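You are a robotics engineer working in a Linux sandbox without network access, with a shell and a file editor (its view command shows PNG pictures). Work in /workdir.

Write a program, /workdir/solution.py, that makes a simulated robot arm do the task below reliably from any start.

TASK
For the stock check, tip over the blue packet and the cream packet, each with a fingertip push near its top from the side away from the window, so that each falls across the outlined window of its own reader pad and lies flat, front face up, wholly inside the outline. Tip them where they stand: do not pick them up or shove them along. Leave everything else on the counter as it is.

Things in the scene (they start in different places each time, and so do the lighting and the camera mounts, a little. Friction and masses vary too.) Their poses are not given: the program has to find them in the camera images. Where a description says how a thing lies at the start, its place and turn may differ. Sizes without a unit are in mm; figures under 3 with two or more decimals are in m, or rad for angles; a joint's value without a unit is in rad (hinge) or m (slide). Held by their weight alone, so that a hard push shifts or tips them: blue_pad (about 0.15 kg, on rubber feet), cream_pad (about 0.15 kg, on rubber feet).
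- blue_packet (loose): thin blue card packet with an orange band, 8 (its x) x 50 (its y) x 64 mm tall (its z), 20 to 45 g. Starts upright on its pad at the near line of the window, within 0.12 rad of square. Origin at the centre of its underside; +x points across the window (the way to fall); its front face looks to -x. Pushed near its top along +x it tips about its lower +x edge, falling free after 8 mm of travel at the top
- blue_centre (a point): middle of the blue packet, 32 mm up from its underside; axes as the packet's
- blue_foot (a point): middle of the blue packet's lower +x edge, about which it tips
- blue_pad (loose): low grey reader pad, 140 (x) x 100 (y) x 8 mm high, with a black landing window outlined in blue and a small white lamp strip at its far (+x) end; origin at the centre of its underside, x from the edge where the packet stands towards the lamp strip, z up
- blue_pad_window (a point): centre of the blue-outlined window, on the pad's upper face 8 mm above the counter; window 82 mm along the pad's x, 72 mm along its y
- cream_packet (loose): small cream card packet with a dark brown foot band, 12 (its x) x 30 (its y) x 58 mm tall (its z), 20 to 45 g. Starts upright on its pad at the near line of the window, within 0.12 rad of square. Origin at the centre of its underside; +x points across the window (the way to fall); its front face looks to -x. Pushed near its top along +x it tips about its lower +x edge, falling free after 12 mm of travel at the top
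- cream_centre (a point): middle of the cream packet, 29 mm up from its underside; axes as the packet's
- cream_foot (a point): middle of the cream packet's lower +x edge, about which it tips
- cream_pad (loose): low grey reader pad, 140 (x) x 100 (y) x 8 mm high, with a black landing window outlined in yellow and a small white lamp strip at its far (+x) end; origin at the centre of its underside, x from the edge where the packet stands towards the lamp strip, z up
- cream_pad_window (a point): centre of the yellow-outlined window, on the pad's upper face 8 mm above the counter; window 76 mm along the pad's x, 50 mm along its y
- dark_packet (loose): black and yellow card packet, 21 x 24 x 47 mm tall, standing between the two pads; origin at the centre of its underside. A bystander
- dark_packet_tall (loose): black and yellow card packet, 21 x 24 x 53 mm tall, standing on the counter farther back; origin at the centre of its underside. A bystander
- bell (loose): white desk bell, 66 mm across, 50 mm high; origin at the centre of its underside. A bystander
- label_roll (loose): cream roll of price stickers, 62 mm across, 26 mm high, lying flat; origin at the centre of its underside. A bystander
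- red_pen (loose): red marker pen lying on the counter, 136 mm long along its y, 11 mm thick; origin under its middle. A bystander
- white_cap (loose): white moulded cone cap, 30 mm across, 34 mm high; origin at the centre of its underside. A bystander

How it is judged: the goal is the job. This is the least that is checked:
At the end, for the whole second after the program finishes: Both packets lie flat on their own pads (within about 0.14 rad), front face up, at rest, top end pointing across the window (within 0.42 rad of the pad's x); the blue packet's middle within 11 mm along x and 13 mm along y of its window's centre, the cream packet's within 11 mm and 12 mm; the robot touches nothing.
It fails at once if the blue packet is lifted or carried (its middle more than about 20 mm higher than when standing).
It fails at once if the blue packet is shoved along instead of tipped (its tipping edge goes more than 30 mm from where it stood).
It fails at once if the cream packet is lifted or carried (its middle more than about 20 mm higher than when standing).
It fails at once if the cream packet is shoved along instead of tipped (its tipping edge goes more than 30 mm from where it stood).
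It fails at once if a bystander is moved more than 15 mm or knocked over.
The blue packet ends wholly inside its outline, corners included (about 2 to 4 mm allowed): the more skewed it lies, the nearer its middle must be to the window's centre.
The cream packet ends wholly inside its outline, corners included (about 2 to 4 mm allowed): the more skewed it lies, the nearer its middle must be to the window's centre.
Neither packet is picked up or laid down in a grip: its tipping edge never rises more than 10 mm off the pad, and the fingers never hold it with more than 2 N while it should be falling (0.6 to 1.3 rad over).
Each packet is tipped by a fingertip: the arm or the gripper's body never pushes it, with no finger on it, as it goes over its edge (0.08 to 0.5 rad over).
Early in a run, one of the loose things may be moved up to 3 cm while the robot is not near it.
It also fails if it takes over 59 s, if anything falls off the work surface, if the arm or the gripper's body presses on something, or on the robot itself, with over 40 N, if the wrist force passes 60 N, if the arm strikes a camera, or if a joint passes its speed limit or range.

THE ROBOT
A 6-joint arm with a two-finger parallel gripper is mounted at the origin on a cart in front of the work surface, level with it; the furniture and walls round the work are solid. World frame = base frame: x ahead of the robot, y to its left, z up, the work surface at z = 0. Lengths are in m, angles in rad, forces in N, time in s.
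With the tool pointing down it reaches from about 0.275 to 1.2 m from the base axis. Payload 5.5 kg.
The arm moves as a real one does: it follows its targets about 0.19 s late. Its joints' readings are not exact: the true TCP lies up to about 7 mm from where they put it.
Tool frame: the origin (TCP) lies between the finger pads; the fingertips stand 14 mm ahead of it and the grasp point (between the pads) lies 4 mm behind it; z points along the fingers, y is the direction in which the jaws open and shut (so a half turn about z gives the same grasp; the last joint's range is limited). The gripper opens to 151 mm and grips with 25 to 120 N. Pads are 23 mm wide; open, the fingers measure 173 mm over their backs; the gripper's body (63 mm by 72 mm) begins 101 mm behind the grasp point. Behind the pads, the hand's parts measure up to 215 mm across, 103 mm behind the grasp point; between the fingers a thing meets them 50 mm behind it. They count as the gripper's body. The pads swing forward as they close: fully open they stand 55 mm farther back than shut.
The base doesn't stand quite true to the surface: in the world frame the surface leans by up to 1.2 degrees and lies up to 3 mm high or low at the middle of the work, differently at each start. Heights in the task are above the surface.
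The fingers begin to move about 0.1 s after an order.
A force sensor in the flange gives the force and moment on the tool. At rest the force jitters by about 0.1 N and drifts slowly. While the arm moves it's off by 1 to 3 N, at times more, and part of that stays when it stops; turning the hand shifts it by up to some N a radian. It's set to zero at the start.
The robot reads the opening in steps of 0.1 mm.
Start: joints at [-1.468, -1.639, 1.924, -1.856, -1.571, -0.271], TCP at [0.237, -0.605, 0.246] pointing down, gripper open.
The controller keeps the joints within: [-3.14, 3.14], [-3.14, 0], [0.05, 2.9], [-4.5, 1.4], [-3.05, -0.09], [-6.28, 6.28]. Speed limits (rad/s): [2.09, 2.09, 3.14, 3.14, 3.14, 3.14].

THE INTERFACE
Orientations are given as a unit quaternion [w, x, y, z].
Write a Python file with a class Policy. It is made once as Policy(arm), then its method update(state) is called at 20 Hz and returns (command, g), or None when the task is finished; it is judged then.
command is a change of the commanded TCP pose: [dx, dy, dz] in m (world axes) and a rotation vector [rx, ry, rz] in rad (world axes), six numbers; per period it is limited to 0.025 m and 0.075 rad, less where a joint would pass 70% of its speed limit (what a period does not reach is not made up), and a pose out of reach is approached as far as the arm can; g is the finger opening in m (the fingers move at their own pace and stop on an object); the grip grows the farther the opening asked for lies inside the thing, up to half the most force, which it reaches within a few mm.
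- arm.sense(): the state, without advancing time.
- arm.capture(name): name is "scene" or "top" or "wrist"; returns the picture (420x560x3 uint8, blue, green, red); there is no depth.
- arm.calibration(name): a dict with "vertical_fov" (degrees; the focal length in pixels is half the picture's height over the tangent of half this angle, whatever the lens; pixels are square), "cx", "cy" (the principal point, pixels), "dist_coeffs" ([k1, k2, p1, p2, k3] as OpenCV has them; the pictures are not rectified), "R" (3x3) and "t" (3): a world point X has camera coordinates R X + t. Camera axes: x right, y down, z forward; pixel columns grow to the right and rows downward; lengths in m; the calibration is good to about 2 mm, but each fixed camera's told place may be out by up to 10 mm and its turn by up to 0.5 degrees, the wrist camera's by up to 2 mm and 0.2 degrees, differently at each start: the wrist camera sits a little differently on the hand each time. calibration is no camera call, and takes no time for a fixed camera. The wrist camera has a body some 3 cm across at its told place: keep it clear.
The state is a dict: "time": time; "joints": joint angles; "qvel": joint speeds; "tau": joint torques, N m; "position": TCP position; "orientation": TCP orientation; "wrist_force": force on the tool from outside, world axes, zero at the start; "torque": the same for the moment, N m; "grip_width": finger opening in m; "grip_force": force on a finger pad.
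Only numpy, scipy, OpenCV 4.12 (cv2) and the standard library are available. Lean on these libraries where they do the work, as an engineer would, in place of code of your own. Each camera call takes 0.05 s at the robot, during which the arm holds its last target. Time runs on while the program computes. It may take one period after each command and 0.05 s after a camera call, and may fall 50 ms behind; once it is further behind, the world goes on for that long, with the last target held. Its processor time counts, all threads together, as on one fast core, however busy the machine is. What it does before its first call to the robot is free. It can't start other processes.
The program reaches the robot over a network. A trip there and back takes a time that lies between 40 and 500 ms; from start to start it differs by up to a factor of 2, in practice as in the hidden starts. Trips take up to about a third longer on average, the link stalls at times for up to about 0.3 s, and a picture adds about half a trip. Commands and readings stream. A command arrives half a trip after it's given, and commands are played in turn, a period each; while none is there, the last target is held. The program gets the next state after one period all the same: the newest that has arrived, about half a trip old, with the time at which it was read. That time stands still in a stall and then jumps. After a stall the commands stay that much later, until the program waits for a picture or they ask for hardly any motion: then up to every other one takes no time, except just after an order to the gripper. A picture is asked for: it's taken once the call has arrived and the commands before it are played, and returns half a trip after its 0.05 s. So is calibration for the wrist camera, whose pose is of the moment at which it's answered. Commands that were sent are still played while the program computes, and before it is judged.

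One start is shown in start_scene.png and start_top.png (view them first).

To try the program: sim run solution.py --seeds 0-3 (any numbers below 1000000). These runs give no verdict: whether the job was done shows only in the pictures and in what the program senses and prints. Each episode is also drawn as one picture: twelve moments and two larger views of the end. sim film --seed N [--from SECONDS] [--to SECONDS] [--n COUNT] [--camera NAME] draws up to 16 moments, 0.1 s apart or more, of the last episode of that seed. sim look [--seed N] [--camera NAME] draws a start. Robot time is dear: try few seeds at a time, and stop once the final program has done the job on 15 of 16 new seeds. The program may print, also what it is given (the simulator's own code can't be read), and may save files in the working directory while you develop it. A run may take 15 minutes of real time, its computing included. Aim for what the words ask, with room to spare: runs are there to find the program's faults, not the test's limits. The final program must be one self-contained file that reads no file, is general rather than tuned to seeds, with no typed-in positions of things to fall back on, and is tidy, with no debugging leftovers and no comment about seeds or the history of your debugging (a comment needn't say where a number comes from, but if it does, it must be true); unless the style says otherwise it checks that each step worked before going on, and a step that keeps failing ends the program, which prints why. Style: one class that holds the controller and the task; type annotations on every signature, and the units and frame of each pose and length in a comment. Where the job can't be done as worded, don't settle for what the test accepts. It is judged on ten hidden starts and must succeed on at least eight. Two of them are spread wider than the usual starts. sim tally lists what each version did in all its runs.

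View /workdir/start_scene.png

View /workdir/start_top.png

```bash
cd /workdir; ls -la; sim --help; sim run --help; sim look --help; sim film --help; nproc; python3 -V
```

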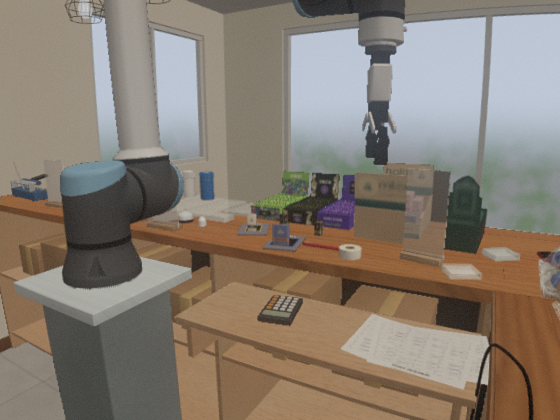

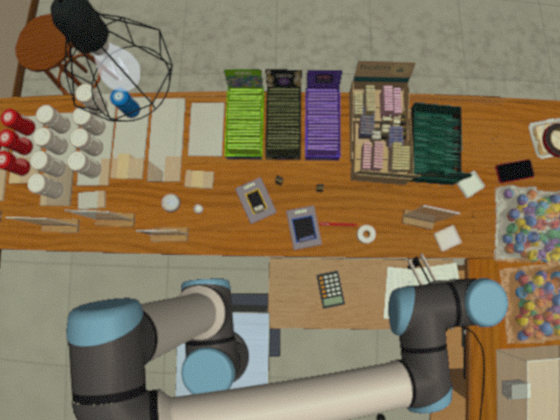

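```text
total 756
drwxr-xr-x  3 agent agent   4096 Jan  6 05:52 .
drwxr-xr-x 23 root  root    4096 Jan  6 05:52 ..
drwxr-xr-x  2 agent agent   4096 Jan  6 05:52 pics
-rw-r--r--  1 agent agent 353556 Jan  1  1970 start_scene.png
-rw-r--r--  1 agent agent 403769 Jan  1  1970 start_top.png
usage: sim [-h] {run,look,film,tally} ...

positional arguments:
  {run,look,film,tally}

options:
  -h, --help            show this help message and exit
usage: sim run [-h] [--seeds SEEDS] [--film] program

positional arguments:
  program

options:
  -h, --help     show this help message and exit
  --seeds SEEDS
  --film
usage: sim look [-h] [--seed SEED] [--camera CAMERA]

options:
  -h, --help       show this help message and exit
  --seed SEED
  --camera CAMERA
usage: sim film [-h] [--seed SEED] [--from START] [--to STOP] [--n N]
                [--camera CAMERA]

options:
  -h, --help       show this help message and exit
  --seed SEED
  --from START
  --to STOP
  --n N
  --camera CAMERA
4
Python 3.13.15
```

```bash
cd /workdir; for s in 1 2 3 4 5 6; do sim look --seed $s --camera top; done; sim look --seed 1 --camera wrist; sim look --seed 1; ls pics
cat > probe.py <<'E'
import numpy as np, cv2
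class Policy:
    def __init__(s, arm):
        s.arm=arm
        print(arm.sense())
        for n in ('scene','top','wrist'): print(n, arm.calibration(n))
        print(arm.sense())
    def update(s,st): return None
E
sim run probe.py --seeds 1
```

```text
picture: /workdir/pics/look_1.png
picture: /workdir/pics/look_2.png
picture: /workdir/pics/look_3.png
picture: /workdir/pics/look_4.png
picture: /workdir/pics/look_5.png
picture: /workdir/pics/look_6.png
picture: /workdir/pics/look_7.png
picture: /workdir/pics/look_8.png
look_1.png
look_2.png
look_3.png
look_4.png
look_5.png
look_6.png
look_7.png
look_8.png
seed 1: ran (1.41 s)
  peaks (forces smoothed over 0.04 s; joint_speed as a share of its limit): {'wrist_N': 0.04, 'joint_speed': 0.0}
  printed:
    {'time': 0.0, 'joints': array([-1.46799446, -1.63868534,  1.92420572, -1.85632146, -1.57079143,
           -0.27098404]), 'qvel': array([-0.00016746,  0.00039006, -0.00068574, -0.00040167,  0.00119089,
            0.00064065]), 'tau': array([ 7.08288787e-01, -3.99195998e+01, -4.71316511e+01, -4.54577788e+00,
            8.82800606e-02,  4.16309678e-02]), 'position': array([ 0.23735482, -0.60513825,  0.24600044]), 'orientation': array([ 2.34692554e-07,  8.26178715e-01, -5.63408138e-01,  3.40163216e-06]), 'wrist_force': array([0., 0., 0.]), 'torque': array([0.00679905, 0.00453244, 0.00256196]), 'grip_force': 0.0, 'grip_width': 0.150752}
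    scene {'vertical_fov': 56.52664869478597, 'cx': 277.5899277699624, 'cy': 212.06538261569057, 'dist_coeffs': array([-0.10122313,  0.        ,  0.        ,  0.        ,  0.        ]), 'R': array([[ 0.47844573, -0.87802627, -0.01263148],
           [-0.21282616, -0.10199136, -0.97175243],
           [ 0.85193586,  0.46761911, -0.23566429]]), 't': array([-0.43889193,  0.14322254,  0.92769165])}
    top {'vertical_fov': 53.88511307592093, 'cx': 281.18194199282885, 'cy': 207.1499893646172, 'dist_coeffs': array([-0.12525776,  0.        ,  0.        ,  0.        ,  0.        ]), 'R': array([[-0.01919196, -0.99977078, -0.00948991],
           [-0.99236644,  0.02020461, -0.12165784],
           [ 0.1218217 ,  0.00708262, -0.99252673]]), 't': array([-0.20218537,  0.50323762,  1.37683103])}
    wrist {'vertical_fov': 69.91918103077728, 'cx': 279.84471260425727, 'cy': 207.1819768238872, 'dist_coeffs': array([-0.06557947,  0.        ,  0.        ,  0.        ,  0.        ]), 'R': array([[-9.31146434e-01, -3.64645038e-01,  5.60754085e-04],
           [-3.44188225e-01,  8.79414302e-01,  3.28884405e-01],
           [-1.20419201e-01,  3.06046536e-01, -9.44370020e-01]]), 't': array([0.02445576, 0.54902284, 0.67377043])}
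    {'time': 0.0583, 'joints': array([-1.46803178, -1.63868722,  1.9242433 , -1.85631338, -1.57079245,
           -0.27097229]), 'qvel': array([-3.81356338e-04,  3.04066989e-04,  1.25515189e-04, -7.90632621e-05,
            9.07019343e-04,  4.16940411e-04]), 'tau': array([ 6.51032248e-01, -3.99970676e+01, -4.71953204e+01, -4.47555784e+00,
            8.50919034e-02,  2.27439355e-03]), 'position': array([ 0.23732941, -0.6051235 ,  0.24597556]), 'orientation': array([-1.61587076e-05,  8.26164890e-01, -5.63428411e-01, -1.11075349e-05]), 'wrist_force': array([0.28550444, 0.03546567, 0.19960082]), 'torque': array([-2.44921619e-03, -6.11039721e-04,  1.10386380e-05]), 'grip_force': 0.0, 'grip_width': 0.150752}
1 run
```

```bash
cd /workdir; python3 -c "
import cv2,numpy as np
ims=[cv2.imread(f'pics/look_{i}.png') for i in range(1,9)]
print([i.shape for i in ims])
c=[cv2.resize(i[100:300,130:430] if i.shape[0]==420 else i,(600,400),interpolation=cv2.INTER_CUBIC) for i in ims[:6]]
cv2.imwrite('m.png',np.vstack([np.hstack(c[:3]),np.hstack(c[3:])]))
"
```

View /workdir/m.png

View /workdir/pics/look_7.png

```text
[(420, 560, 3), (420, 560, 3), (420, 560, 3), (420, 560, 3), (420, 560, 3), (420, 560, 3), (420, 560, 3), (420, 560, 3)]
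```

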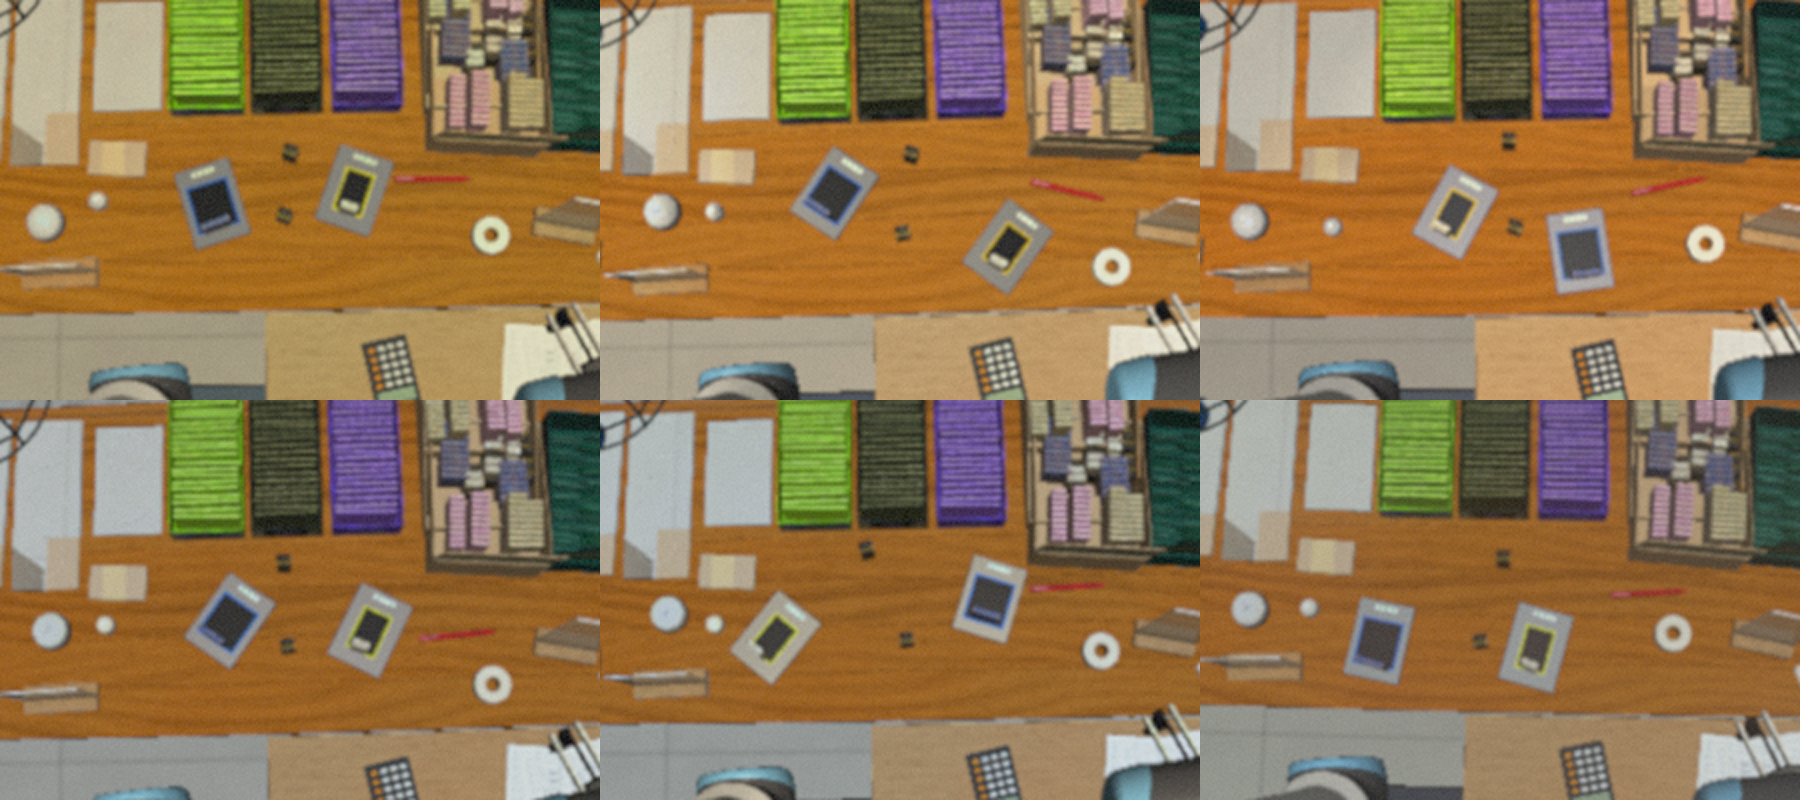

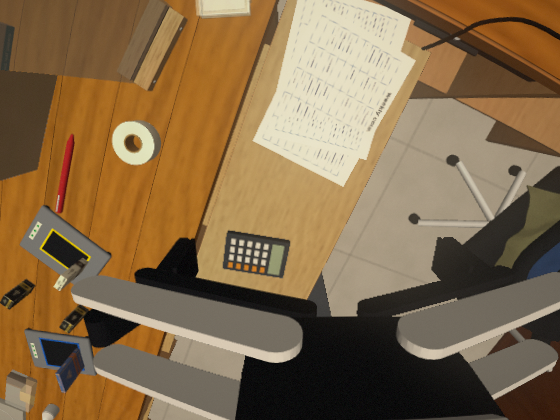

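```bash
cd /workdir; cat > g.py <<'E'
import numpy as np,cv2
from scipy.spatial.transform import Rotation as Ro
np.set_printoptions(precision=4,suppress=True)
R=np.array([[-9.31146434e-01, -3.64645038e-01,  5.60754085e-04],[-3.44188225e-01,  8.79414302e-01,  3.28884405e-01],[-1.20419201e-01,  3.06046536e-01, -9.44370020e-01]]);t=np.array([0.02445576, 0.54902284, 0.67377043])
T=Ro.from_quat([0,8.26178715e-01, -5.63408138e-01,0],scalar_first=True).as_matrix();p=np.array([ 0.23735482, -0.60513825,  0.24600044])
print(T);print(T.T@(-R.T@t-p));print(T.T@R.T)
R=np.array([[-0.01919196, -0.99977078, -0.00948991],[-0.99236644,  0.02020461, -0.12165784],[ 0.1218217 ,  0.00708262, -0.99252673]]);t=np.array([-0.20218537,  0.50323762,  1.37683103])
f=210/np.tan(np.radians(53.885/2));K=np.array([[f,0,281.18],[0,f,207.15],[0,0,1]])
C=-R.T@t;print(C)
for n,uv in dict(blue=(236,201),cream=(307,195),boxfront=(300,156),edge=(280,256),bigbox=(345,178),stand=(405,215),standL=(180,235),cap=(179,200)).items():
    x=cv2.undistortPoints(np.array([[uv]],float),K,np.array([-0.125,0,0,0,0]))[0,0];d=R.T@[*x,1];print(n,C-d*C[2]/d[2])
E
python3 g.py
```

```bash
cd /workdir; python3 -c "
import cv2
i=cv2.imread('pics/look_8.png');cv2.imwrite('m.png',cv2.resize(i,None,fx=3,fy=3,interpolation=cv2.INTER_CUBIC))"
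```

View /workdir/m.png

```text
[[ 0.3651 -0.931   0.    ]
 [-0.931  -0.3651 -0.    ]
 [ 0.      0.     -1.    ]]
[ 0.0901 -0.0243 -0.2097]
[[-0.0005 -0.9444 -0.3289]
 [ 1.     -0.0007  0.0004]
 [-0.0006 -0.3289  0.9444]]
[ 0.3278 -0.2221  1.4258]
blue [ 0.5276 -0.0545  0.    ]
cream [ 0.5437 -0.3028  0.    ]
boxfront [ 0.6837 -0.2819  0.    ]
edge [ 0.3339 -0.2046  0.    ]
bigbox [ 0.6014 -0.4382 -0.    ]
stand [ 0.4663 -0.6445  0.    ]
standL [0.4122 0.1425 0.    ]
cap [0.5355 0.1473 0.    ]
```

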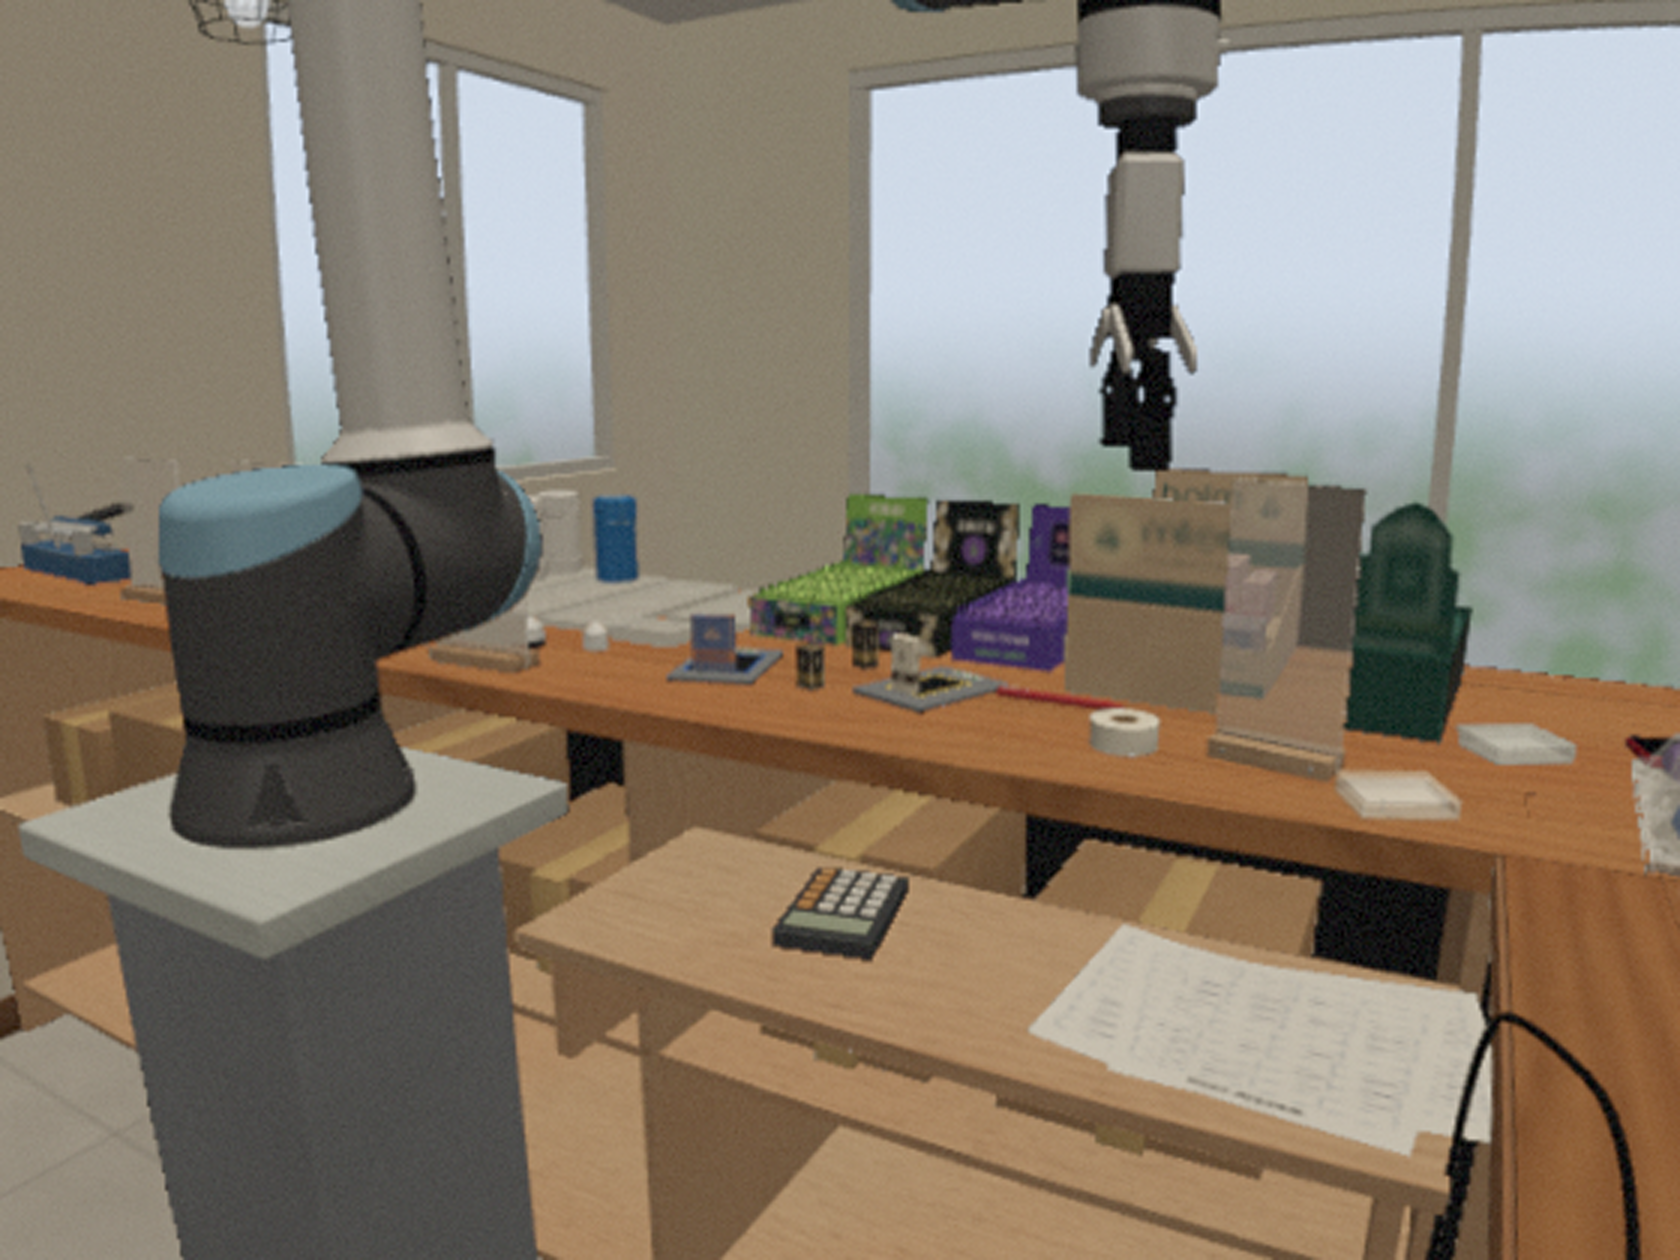

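```bash
cd /workdir; cat > coarse.py <<'E'
import numpy as np,cv2,time
PADS={'blue':((.082,.072),(170,100,70)),'cream':((.076,.050),(60,170,180))}
def project(cal,X):
    f=210/np.tan(np.radians(cal['vertical_fov']/2));K=np.array([[f,0,cal['cx']],[0,f,cal['cy']],[0,0,1]])
    c=X@cal['R'].T+cal['t'];n=c[...,:2]/c[...,2:];r2=(n**2).sum(-1,keepdims=True)
    return n*(1+cal['dist_coeffs'][0]*r2)*f+K[:2,2]
def find(img,cal):
    res=.004
    xs=np.arange(.25,.95,res);ys=np.arange(-.75,.6,res)
    G=np.stack([*np.meshgrid(xs,ys,indexing='ij'),np.full((len(xs),len(ys)),.008)],-1)
    uv=project(cal,G).astype(np.float32)
    plan=cv2.remap(img,uv,None,cv2.INTER_LINEAR)
    out={}
    for n,(w,col) in PADS.items():
        best=[]
        g=(np.arange(41*4)-81.5)*res/4
        X,Y=np.meshgrid(g,g,indexing='ij')
        for a in np.arange(-np.pi,np.pi,np.pi/18):
            x=X*np.cos(a)+Y*np.sin(a);y=-X*np.sin(a)+Y*np.cos(a)
            T=np.zeros(X.shape+(3,),np.uint8);T[:]=(35,100,165)
            T[(abs(x)<.07)&(abs(y)<.05)]=130
            T[(abs(x)<w[0]/2+.002)&(abs(y)<w[1]/2+.002)]=col
            T[(abs(x)<w[0]/2-.003)&(abs(y)<w[1]/2-.003)]=45
            T[(abs(x-.057)<.006)&(abs(y)<.022)]=220
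            T=cv2.GaussianBlur(cv2.resize(T,(41,41),interpolation=cv2.INTER_AREA),(0,0),.7)
            S=cv2.matchTemplate(plan,T,cv2.TM_CCOEFF_NORMED)
            _,m,_,(j,i)=cv2.minMaxLoc(S)
            best.append((m,xs[i+20],ys[j+20],a))
        best.sort(reverse=True);b=best[0]
        other=[q for q in best if np.hypot(q[1]-b[1],q[2]-b[2])>.05];flip=[q for q in best if np.cos(q[3]-b[3])<0]
        out[n]=b;print(n,np.round(b,3),'other',np.round(other[0],3) if other else None,'flip',round(flip[0][0],3))
    return out
if __name__=='__main__':
    cal={'vertical_fov': 53.885, 'cx': 281.18, 'cy': 207.15, 'dist_coeffs': np.array([-0.12525776,0,0,0,0]), 'R': np.array([[-0.01919196, -0.99977078, -0.00948991],[-0.99236644,  0.02020461, -0.12165784],[ 0.1218217 ,  0.00708262, -0.99252673]]), 't': np.array([-0.20218537,  0.50323762,  1.37683103])}
    for p in ['start_top.png']+[f'pics/look_{i}.png' for i in range(1,7)]:
        t=time.process_time();find(cv2.imread(p),cal);print(time.process_time()-t)
E
python3 coarse.py
```

```text
blue [ 0.955  0.43  -0.286  0.175] other None flip 0.92
cream [ 0.846  0.53  -0.122  0.349] other [ 0.83   0.43  -0.286  0.175] flip 0.804
2.015216898
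blue [ 0.933  0.526 -0.054  0.349] other [ 0.7    0.542 -0.302 -0.349] flip 0.893
cream [ 0.864  0.542 -0.302 -0.349] other [ 0.805  0.526 -0.054  0.349] flip 0.814
1.8929240069999995
blue [ 0.931  0.542 -0.094 -0.524] other None flip 0.895
cream [ 0.87   0.442 -0.39  -0.698] other [ 0.833  0.542 -0.094 -0.524] flip 0.812
1.9407661269999998
blue [ 0.908  0.434 -0.342  0.175] other [ 0.664  0.51  -0.13  -0.524] flip 0.88
cream [ 0.867  0.51  -0.13  -0.524] other [ 0.846  0.438 -0.342  0.175] flip 0.842
1.8966476440000006
blue [ 0.92   0.494 -0.082 -0.698] other [0.536 0.838 0.394 0.873] flip 0.889
cream [ 0.851  0.474 -0.326 -0.524] other [ 0.838  0.494 -0.086 -0.698] flip 0.816
1.9050053600000005
blue [ 0.851  0.526 -0.362 -0.349] other [0.511 0.854 0.37  0.698] flip 0.828
cream [ 0.844  0.466  0.01  -0.698] other [ 0.796  0.526 -0.362 -0.349] flip 0.811
1.9351606609999994
blue [ 0.904  0.462  0.006 -0.175] other None flip 0.872
cream [ 0.846  0.462  0.002 -0.175] other [ 0.836  0.442 -0.266 -0.349] flip 0.808
1.8994931889999993
```

```bash
cd /workdir; mkdir -p data; cat > probe.py <<'E'
import numpy as np, cv2, pickle, time
from scipy.spatial.transform import Rotation as Ro
E
sed -n '2,/^if __name__/p' coarse.py | head -n -1 >> probe.py
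cat >> probe.py <<'E'
class Policy:
    def __init__(s, arm):
        s.arm=arm; s.st=arm.sense(); s.p=s.st['position'].copy(); s.r=Ro.from_quat(s.st['orientation'],scalar_first=True); s.gen=s.run(); s.log=[]
    def update(s,st):
        s.st=st
        c=next(s.gen,None)
        return None if c is None else (c,0.0)
    def move(s,p,yaw,v=.25):
        r=Ro.from_euler('z',yaw)*Ro.from_euler('x',np.pi)
        d=p-s.p;w=(r*s.r.inv()).as_rotvec()
        n=int(max(np.linalg.norm(d)/v,np.linalg.norm(w)/.9,.3)*1.57/.05)+1
        for k in np.diff((1-np.cos(np.linspace(0,np.pi,n+1)))/2): yield np.r_[d*k,w*k]
        s.p=p.copy();s.r=r
        for _ in range(14): yield np.zeros(6)
    def snap(s,tag):
        im=s.arm.capture('wrist');cal=s.arm.calibration('wrist');st=s.arm.sense()
        T=Ro.from_quat(st['orientation'],scalar_first=True).as_matrix()
        print(tag,round(st['time'],2),'err',np.round((st['position']-s.p)*1e3,2),'cam',np.round(T.T@(-cal['R'].T@cal['t']-st['position'])*1e3,2),st['grip_width'],np.round(st['wrist_force'],2),np.round(st['joints'],2))
        s.log.append(dict(tag=tag,im=im,cal=cal,st=st,scene=s.arm.capture('scene'),scal=s.arm.calibration('scene')))
    def run(s):
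        top=s.arm.capture('top');tc=s.arm.calibration('top')
        pads=find(top,tc)
        for n,(m,x,y,a) in sorted(pads.items(),key=lambda q:q[1][2]):
            e=np.array([np.cos(a),np.sin(a),0]);c=np.array([x,y,0.])
            yield from s.move(c-.09*e+[0,0,.22],a)
            s.snap(n+'hi')
            yield from s.move(c-.075*e+[0,0,.12],a)
            s.snap(n+'mid')
            yield from s.move(c-.085*e+[0,0,.075],a)
            s.snap(n+'lo')
            yield from s.move(c-.085*e+[0,0,.15],a)
        pickle.dump(dict(log=s.log,top=top,tc=tc,pads=pads),open(f'data/p{int(time.time())}.pkl','wb'))
E
sim run probe.py --seeds 1; ls data pics
```

```text
seed 1: ran (17.87 s, 0.32 s of it while the program computed)
  peaks (forces smoothed over 0.04 s; joint_speed as a share of its limit): {'wrist_N': 1.49, 'joint_speed': 0.18}
  printed:
    blue [ 0.933  0.526 -0.054  0.349] other [ 0.7    0.542 -0.302 -0.349] flip 0.894
    cream [ 0.865  0.542 -0.302 -0.349] other [ 0.804  0.526 -0.054  0.349] flip 0.814
    creamhi 4.06 err [-0.01  0.    0.02] cam [  90.08  -24.32 -209.68] 0.0 [ 1.83  3.51 -0.08] [-0.87 -1.84  2.14 -1.87 -1.57 -0.52]
    creammid 5.95 err [-0.    0.01  0.  ] cam [  90.07  -24.31 -209.71] 0.0 [1.34 3.29 0.31] [-0.85 -1.73  2.25 -2.08 -1.57 -0.51]
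    creamlo 7.68 err [ 0.01 -0.    0.03] cam [  90.06  -24.31 -209.68] -0.0 [1.74 2.59 0.54] [-0.86 -1.7   2.31 -2.18 -1.57 -0.51]
    bluehi 11.43 err [-0.01  0.01  0.01] cam [  90.07  -24.31 -209.7 ] 0.0 [ 1.85  5.71 -0.17] [-0.59 -2.01  2.24 -1.8  -1.57 -0.94]
    bluemid 13.31 err [-0.    0.02 -0.01] cam [  90.07  -24.31 -209.72] 0.0 [0.87 5.71 0.63] [-0.56 -1.91  2.37 -2.03 -1.57 -0.91]
    bluelo 15.05 err [-0.04  0.04 -0.03] cam [  90.08  -24.29 -209.75] -0.0 [ 0.45  6.17 -0.05] [-0.58 -1.87  2.44 -2.13 -1.57 -0.93]
seed 1 drawn, picture: /workdir/pics/film_2_1.png
1 run
data:
p1799214962.pkl

pics:
film_2_1.png
look_1.png
look_2.png
look_3.png
look_4.png
look_5.png
look_6.png
look_7.png
look_8.png
```

```bash
cd /workdir; python3 -c "
import cv2,pickle,glob,numpy as np
d=pickle.load(open(glob.glob('data/*.pkl')[0],'rb'));c=[l['im'] for l in d['log']]
cv2.imwrite('m.png',np.vstack([np.hstack(c[:3]),np.hstack(c[3:])]))"
```

View /workdir/m.png

View /workdir/pics/film_2_1.png

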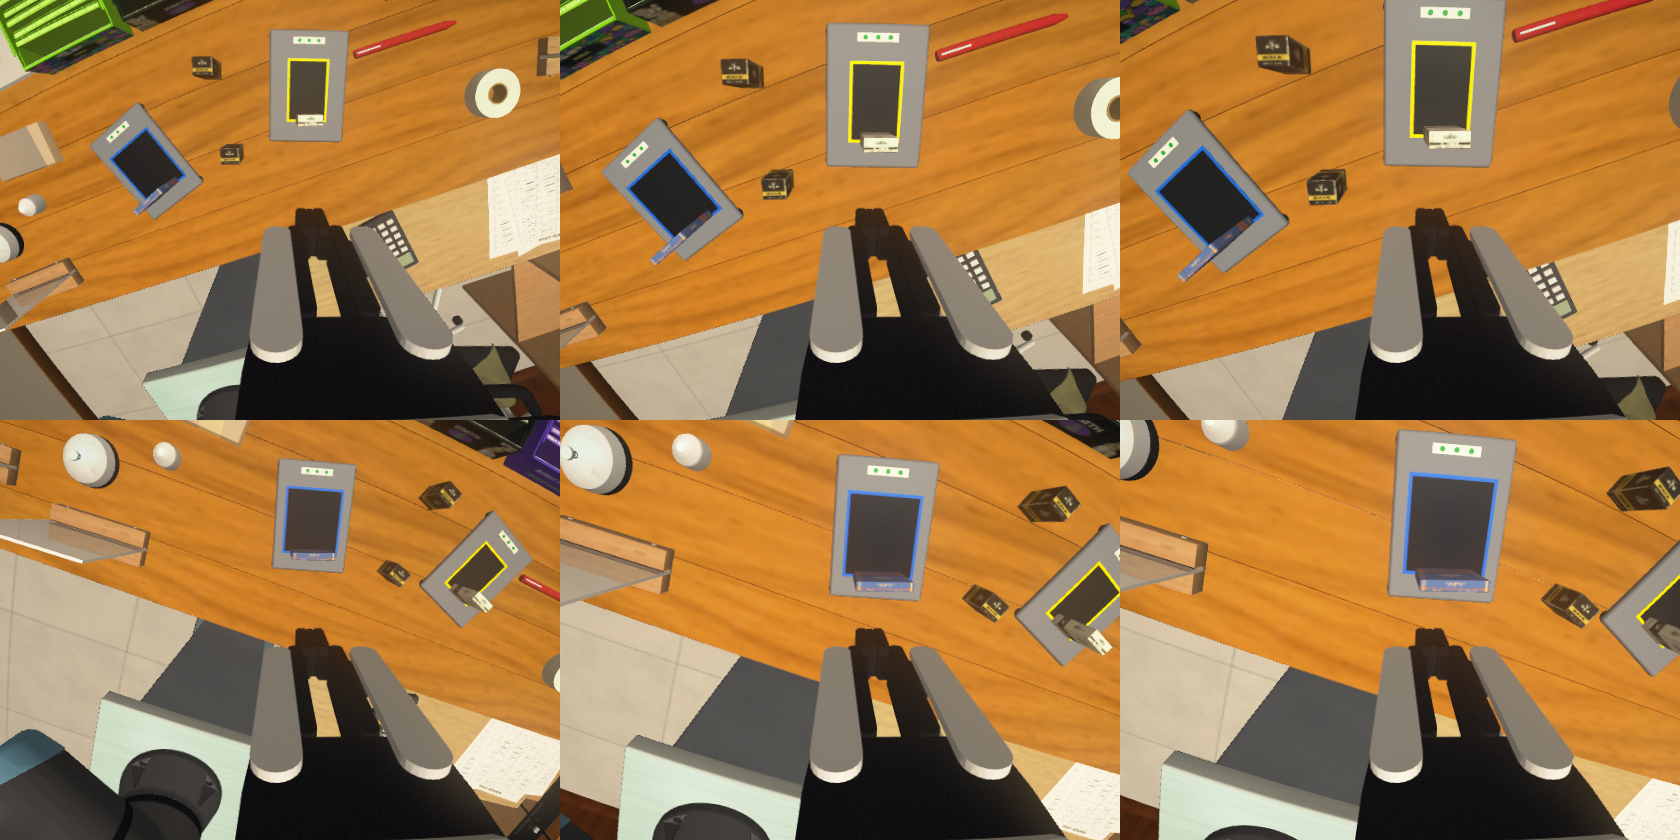

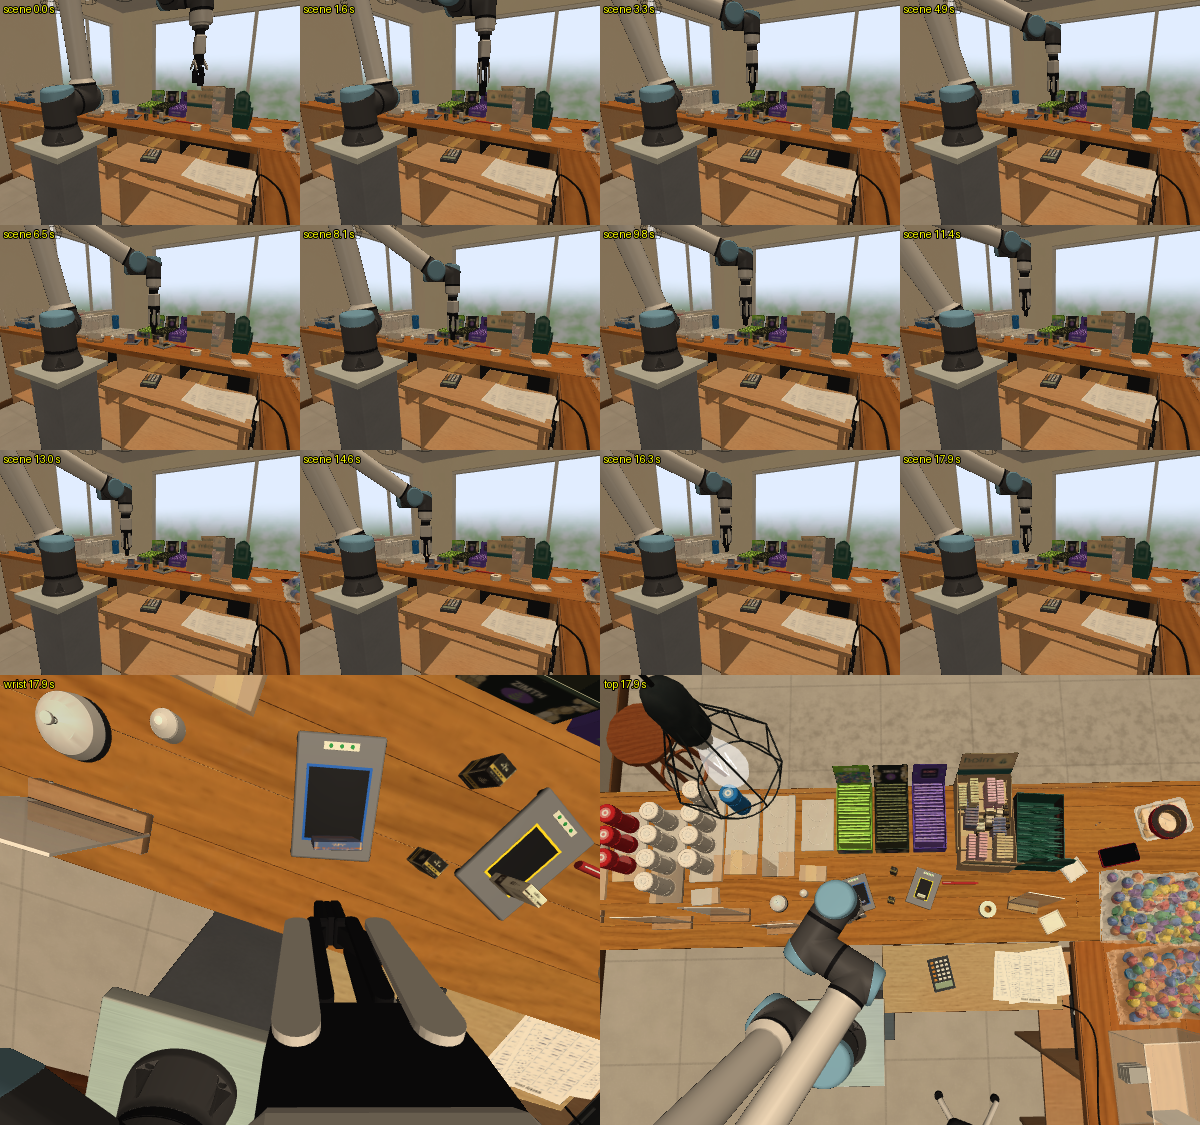

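```bash
cd /workdir; python3 -c "
import cv2,pickle,glob,numpy as np
d=pickle.load(open(glob.glob('data/*.pkl')[0],'rb'));c=[cv2.resize(d['log'][i]['im'][0:250,240:410],None,fx=3.5,fy=3.5,interpolation=cv2.INTER_CUBIC) for i in (1,2,5)]
cv2.imwrite('m.png',np.hstack(c))"
```

View /workdir/m.png

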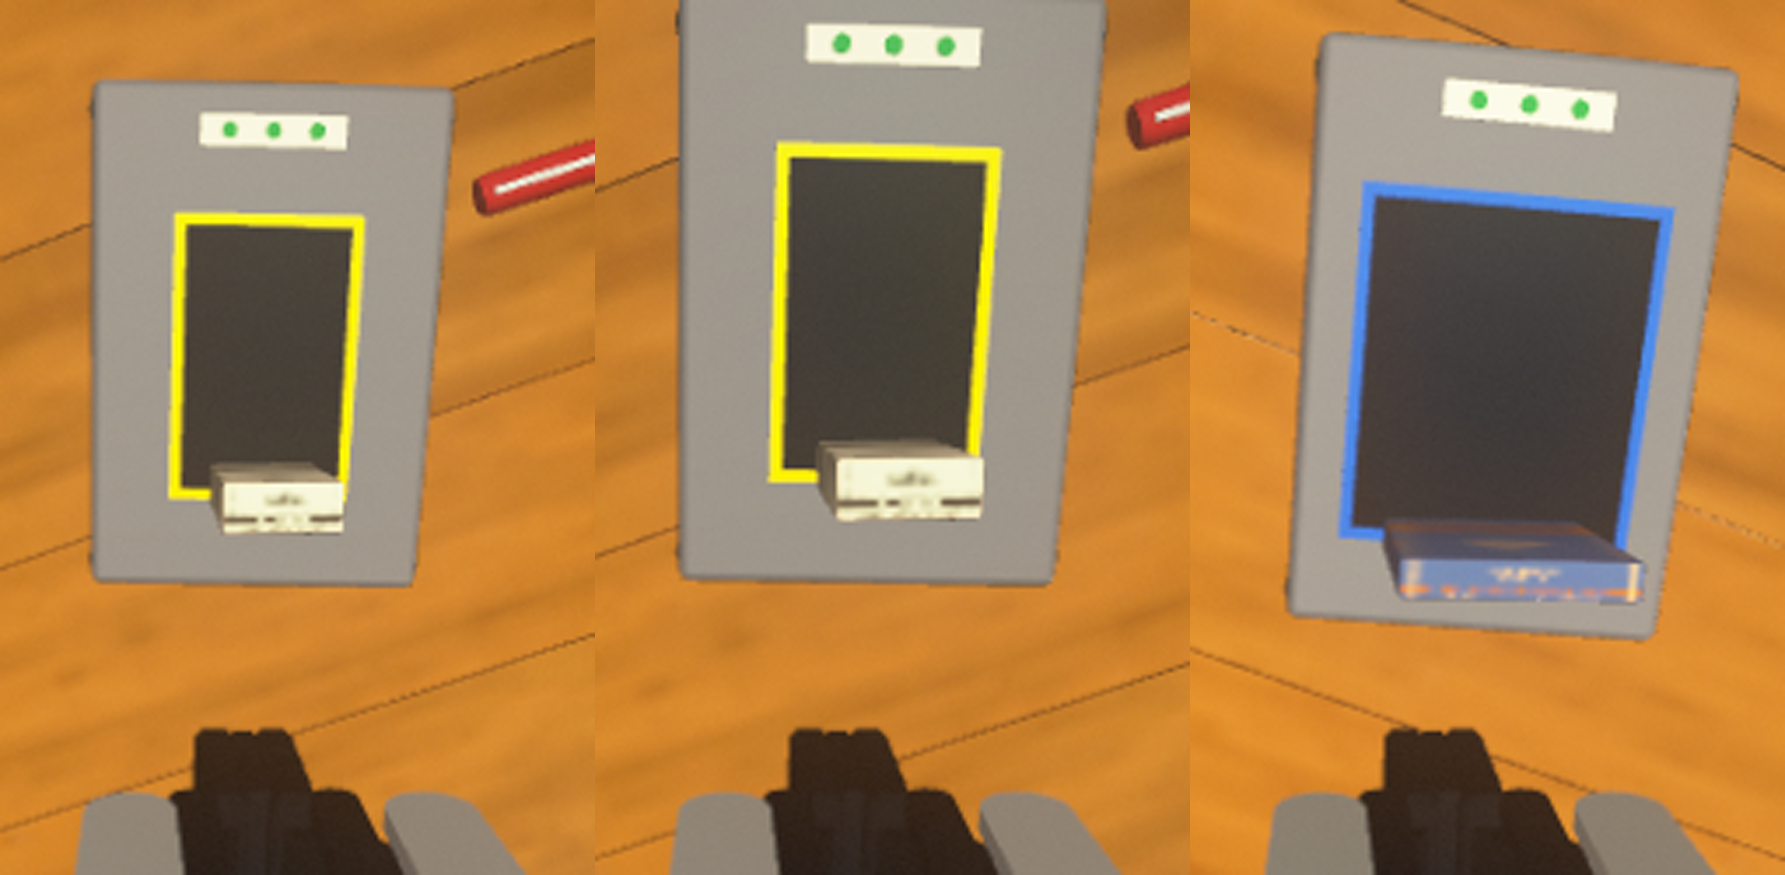

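```bash
cd /workdir; cat > rect.py <<'E'
import cv2,pickle,glob,numpy as np
from coarse import project
d=pickle.load(open(sorted(glob.glob('data/p*.pkl'))[0],'rb'))
from scipy.optimize import least_squares
def K(cal):
    f=210/np.tan(np.radians(cal['vertical_fov']/2));return np.array([[f,0,cal['cx']],[0,f,cal['cy']],[0,0,1]])
out=[]
for i,l in enumerate(d['log']):
    n='cream' if i<3 else 'blue';m,x,y,a=d['pads'][n]
    g=np.arange(-.09,.09,.0003);h=np.arange(-.07,.07,.0003)
    X,Y=np.meshgrid(-g,-h,indexing='ij')
    G=np.stack([x+X*np.cos(a)-Y*np.sin(a),y+X*np.sin(a)+Y*np.cos(a),X*0+.008],-1)
    P=cv2.remap(l['im'],project(l['cal'],G).astype(np.float32),None,cv2.INTER_CUBIC);out.append(P)
    b,gg,r=[P[...,k].astype(int) for k in range(3)]
    M=((b-r>60) if n=='blue' else ((gg-b>100)&(r-gg<35))).astype(np.uint8)
    cs,_=cv2.findContours(M,0,1);c=max(cs,key=len);R=cv2.minAreaRect(c);print(n,np.array(R[0])*.3,np.array(R[1])*.3,R[2])
    M=((abs(r-b)<60)|(M>0)).astype(np.uint8);M=cv2.morphologyEx(M,cv2.MORPH_OPEN,np.ones((7,7)))
    cs,_=cv2.findContours(M,0,1);c=max(cs,key=cv2.contourArea);R=cv2.minAreaRect(c);print('  pad',np.array(R[0])*.3,np.array(R[1])*.3,R[2])
    M=((gg>205)&(b>180)).astype(np.uint8);M[200:]=0
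    cs,_=cv2.findContours(M,0,1);c=max(cs,key=cv2.contourArea);R=cv2.minAreaRect(c);print('  lamp',np.array(R[0])*.3,np.array(R[1])*.3,R[2])
cv2.imwrite('m.png',np.vstack([np.hstack(out[:3]),np.hstack(out[3:])]))
E
python3 rect.py
```

View /workdir/m.png

```text
cream [81.90785522 73.63290253] [54.1522934  80.09349976] 0.7298431396484375
  pad [81.75303955 69.83739624] [ 99.95848389 139.61599731] 0.8204086422920227
  lamp [82.66005249 12.14613419] [40.56039734  8.20727062] 0.7638983726501465
cream [81.6974762  74.35729523] [54.21182556 80.32086182] 0.6986943483352661
  pad [81.45515442 70.44050903] [ 99.96720886 139.59615784] 0.8223709464073181
  lamp [82.49173279 12.84454422] [40.75068054  8.16013527] 0.6820604205131531
cream [81.83216858 74.52892914] [54.1910202  80.19703674] 0.7029803991317749
  pad [69.9 70.5] [141.  139.8] 90.0
  lamp [82.65201416 12.93753662] [40.62744598  8.25404034] 1.023030161857605
blue [88.7895813  87.38642578] [76.34128418 86.04690857] 3.6913859844207764
  pad [88.8276123  82.55215759] [100.30411377 140.03898926] 3.9687066078186035
  lamp [93.02109375 25.17754898] [40.67379913  8.4464304 ] 3.742987871170044
blue [88.49087219 87.96525879] [76.45308838 86.37359619] 3.721313238143921
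  pad [88.45569763 82.98856201] [100.26258545 139.8886322 ] 3.9687066078186035
  lamp [92.73886414 25.49766998] [40.94712524  8.7398941 ] 3.6913859844207764
blue [88.52290649 88.12860718] [76.53267059 86.3611908 ] 3.742987871170044
  pad [88.26622925 83.32314148] [100.12272034 139.87553101] 3.8785247802734375
  lamp [92.77164917 25.64486389] [41.14932404  8.58320446] 3.7517290115356445
```

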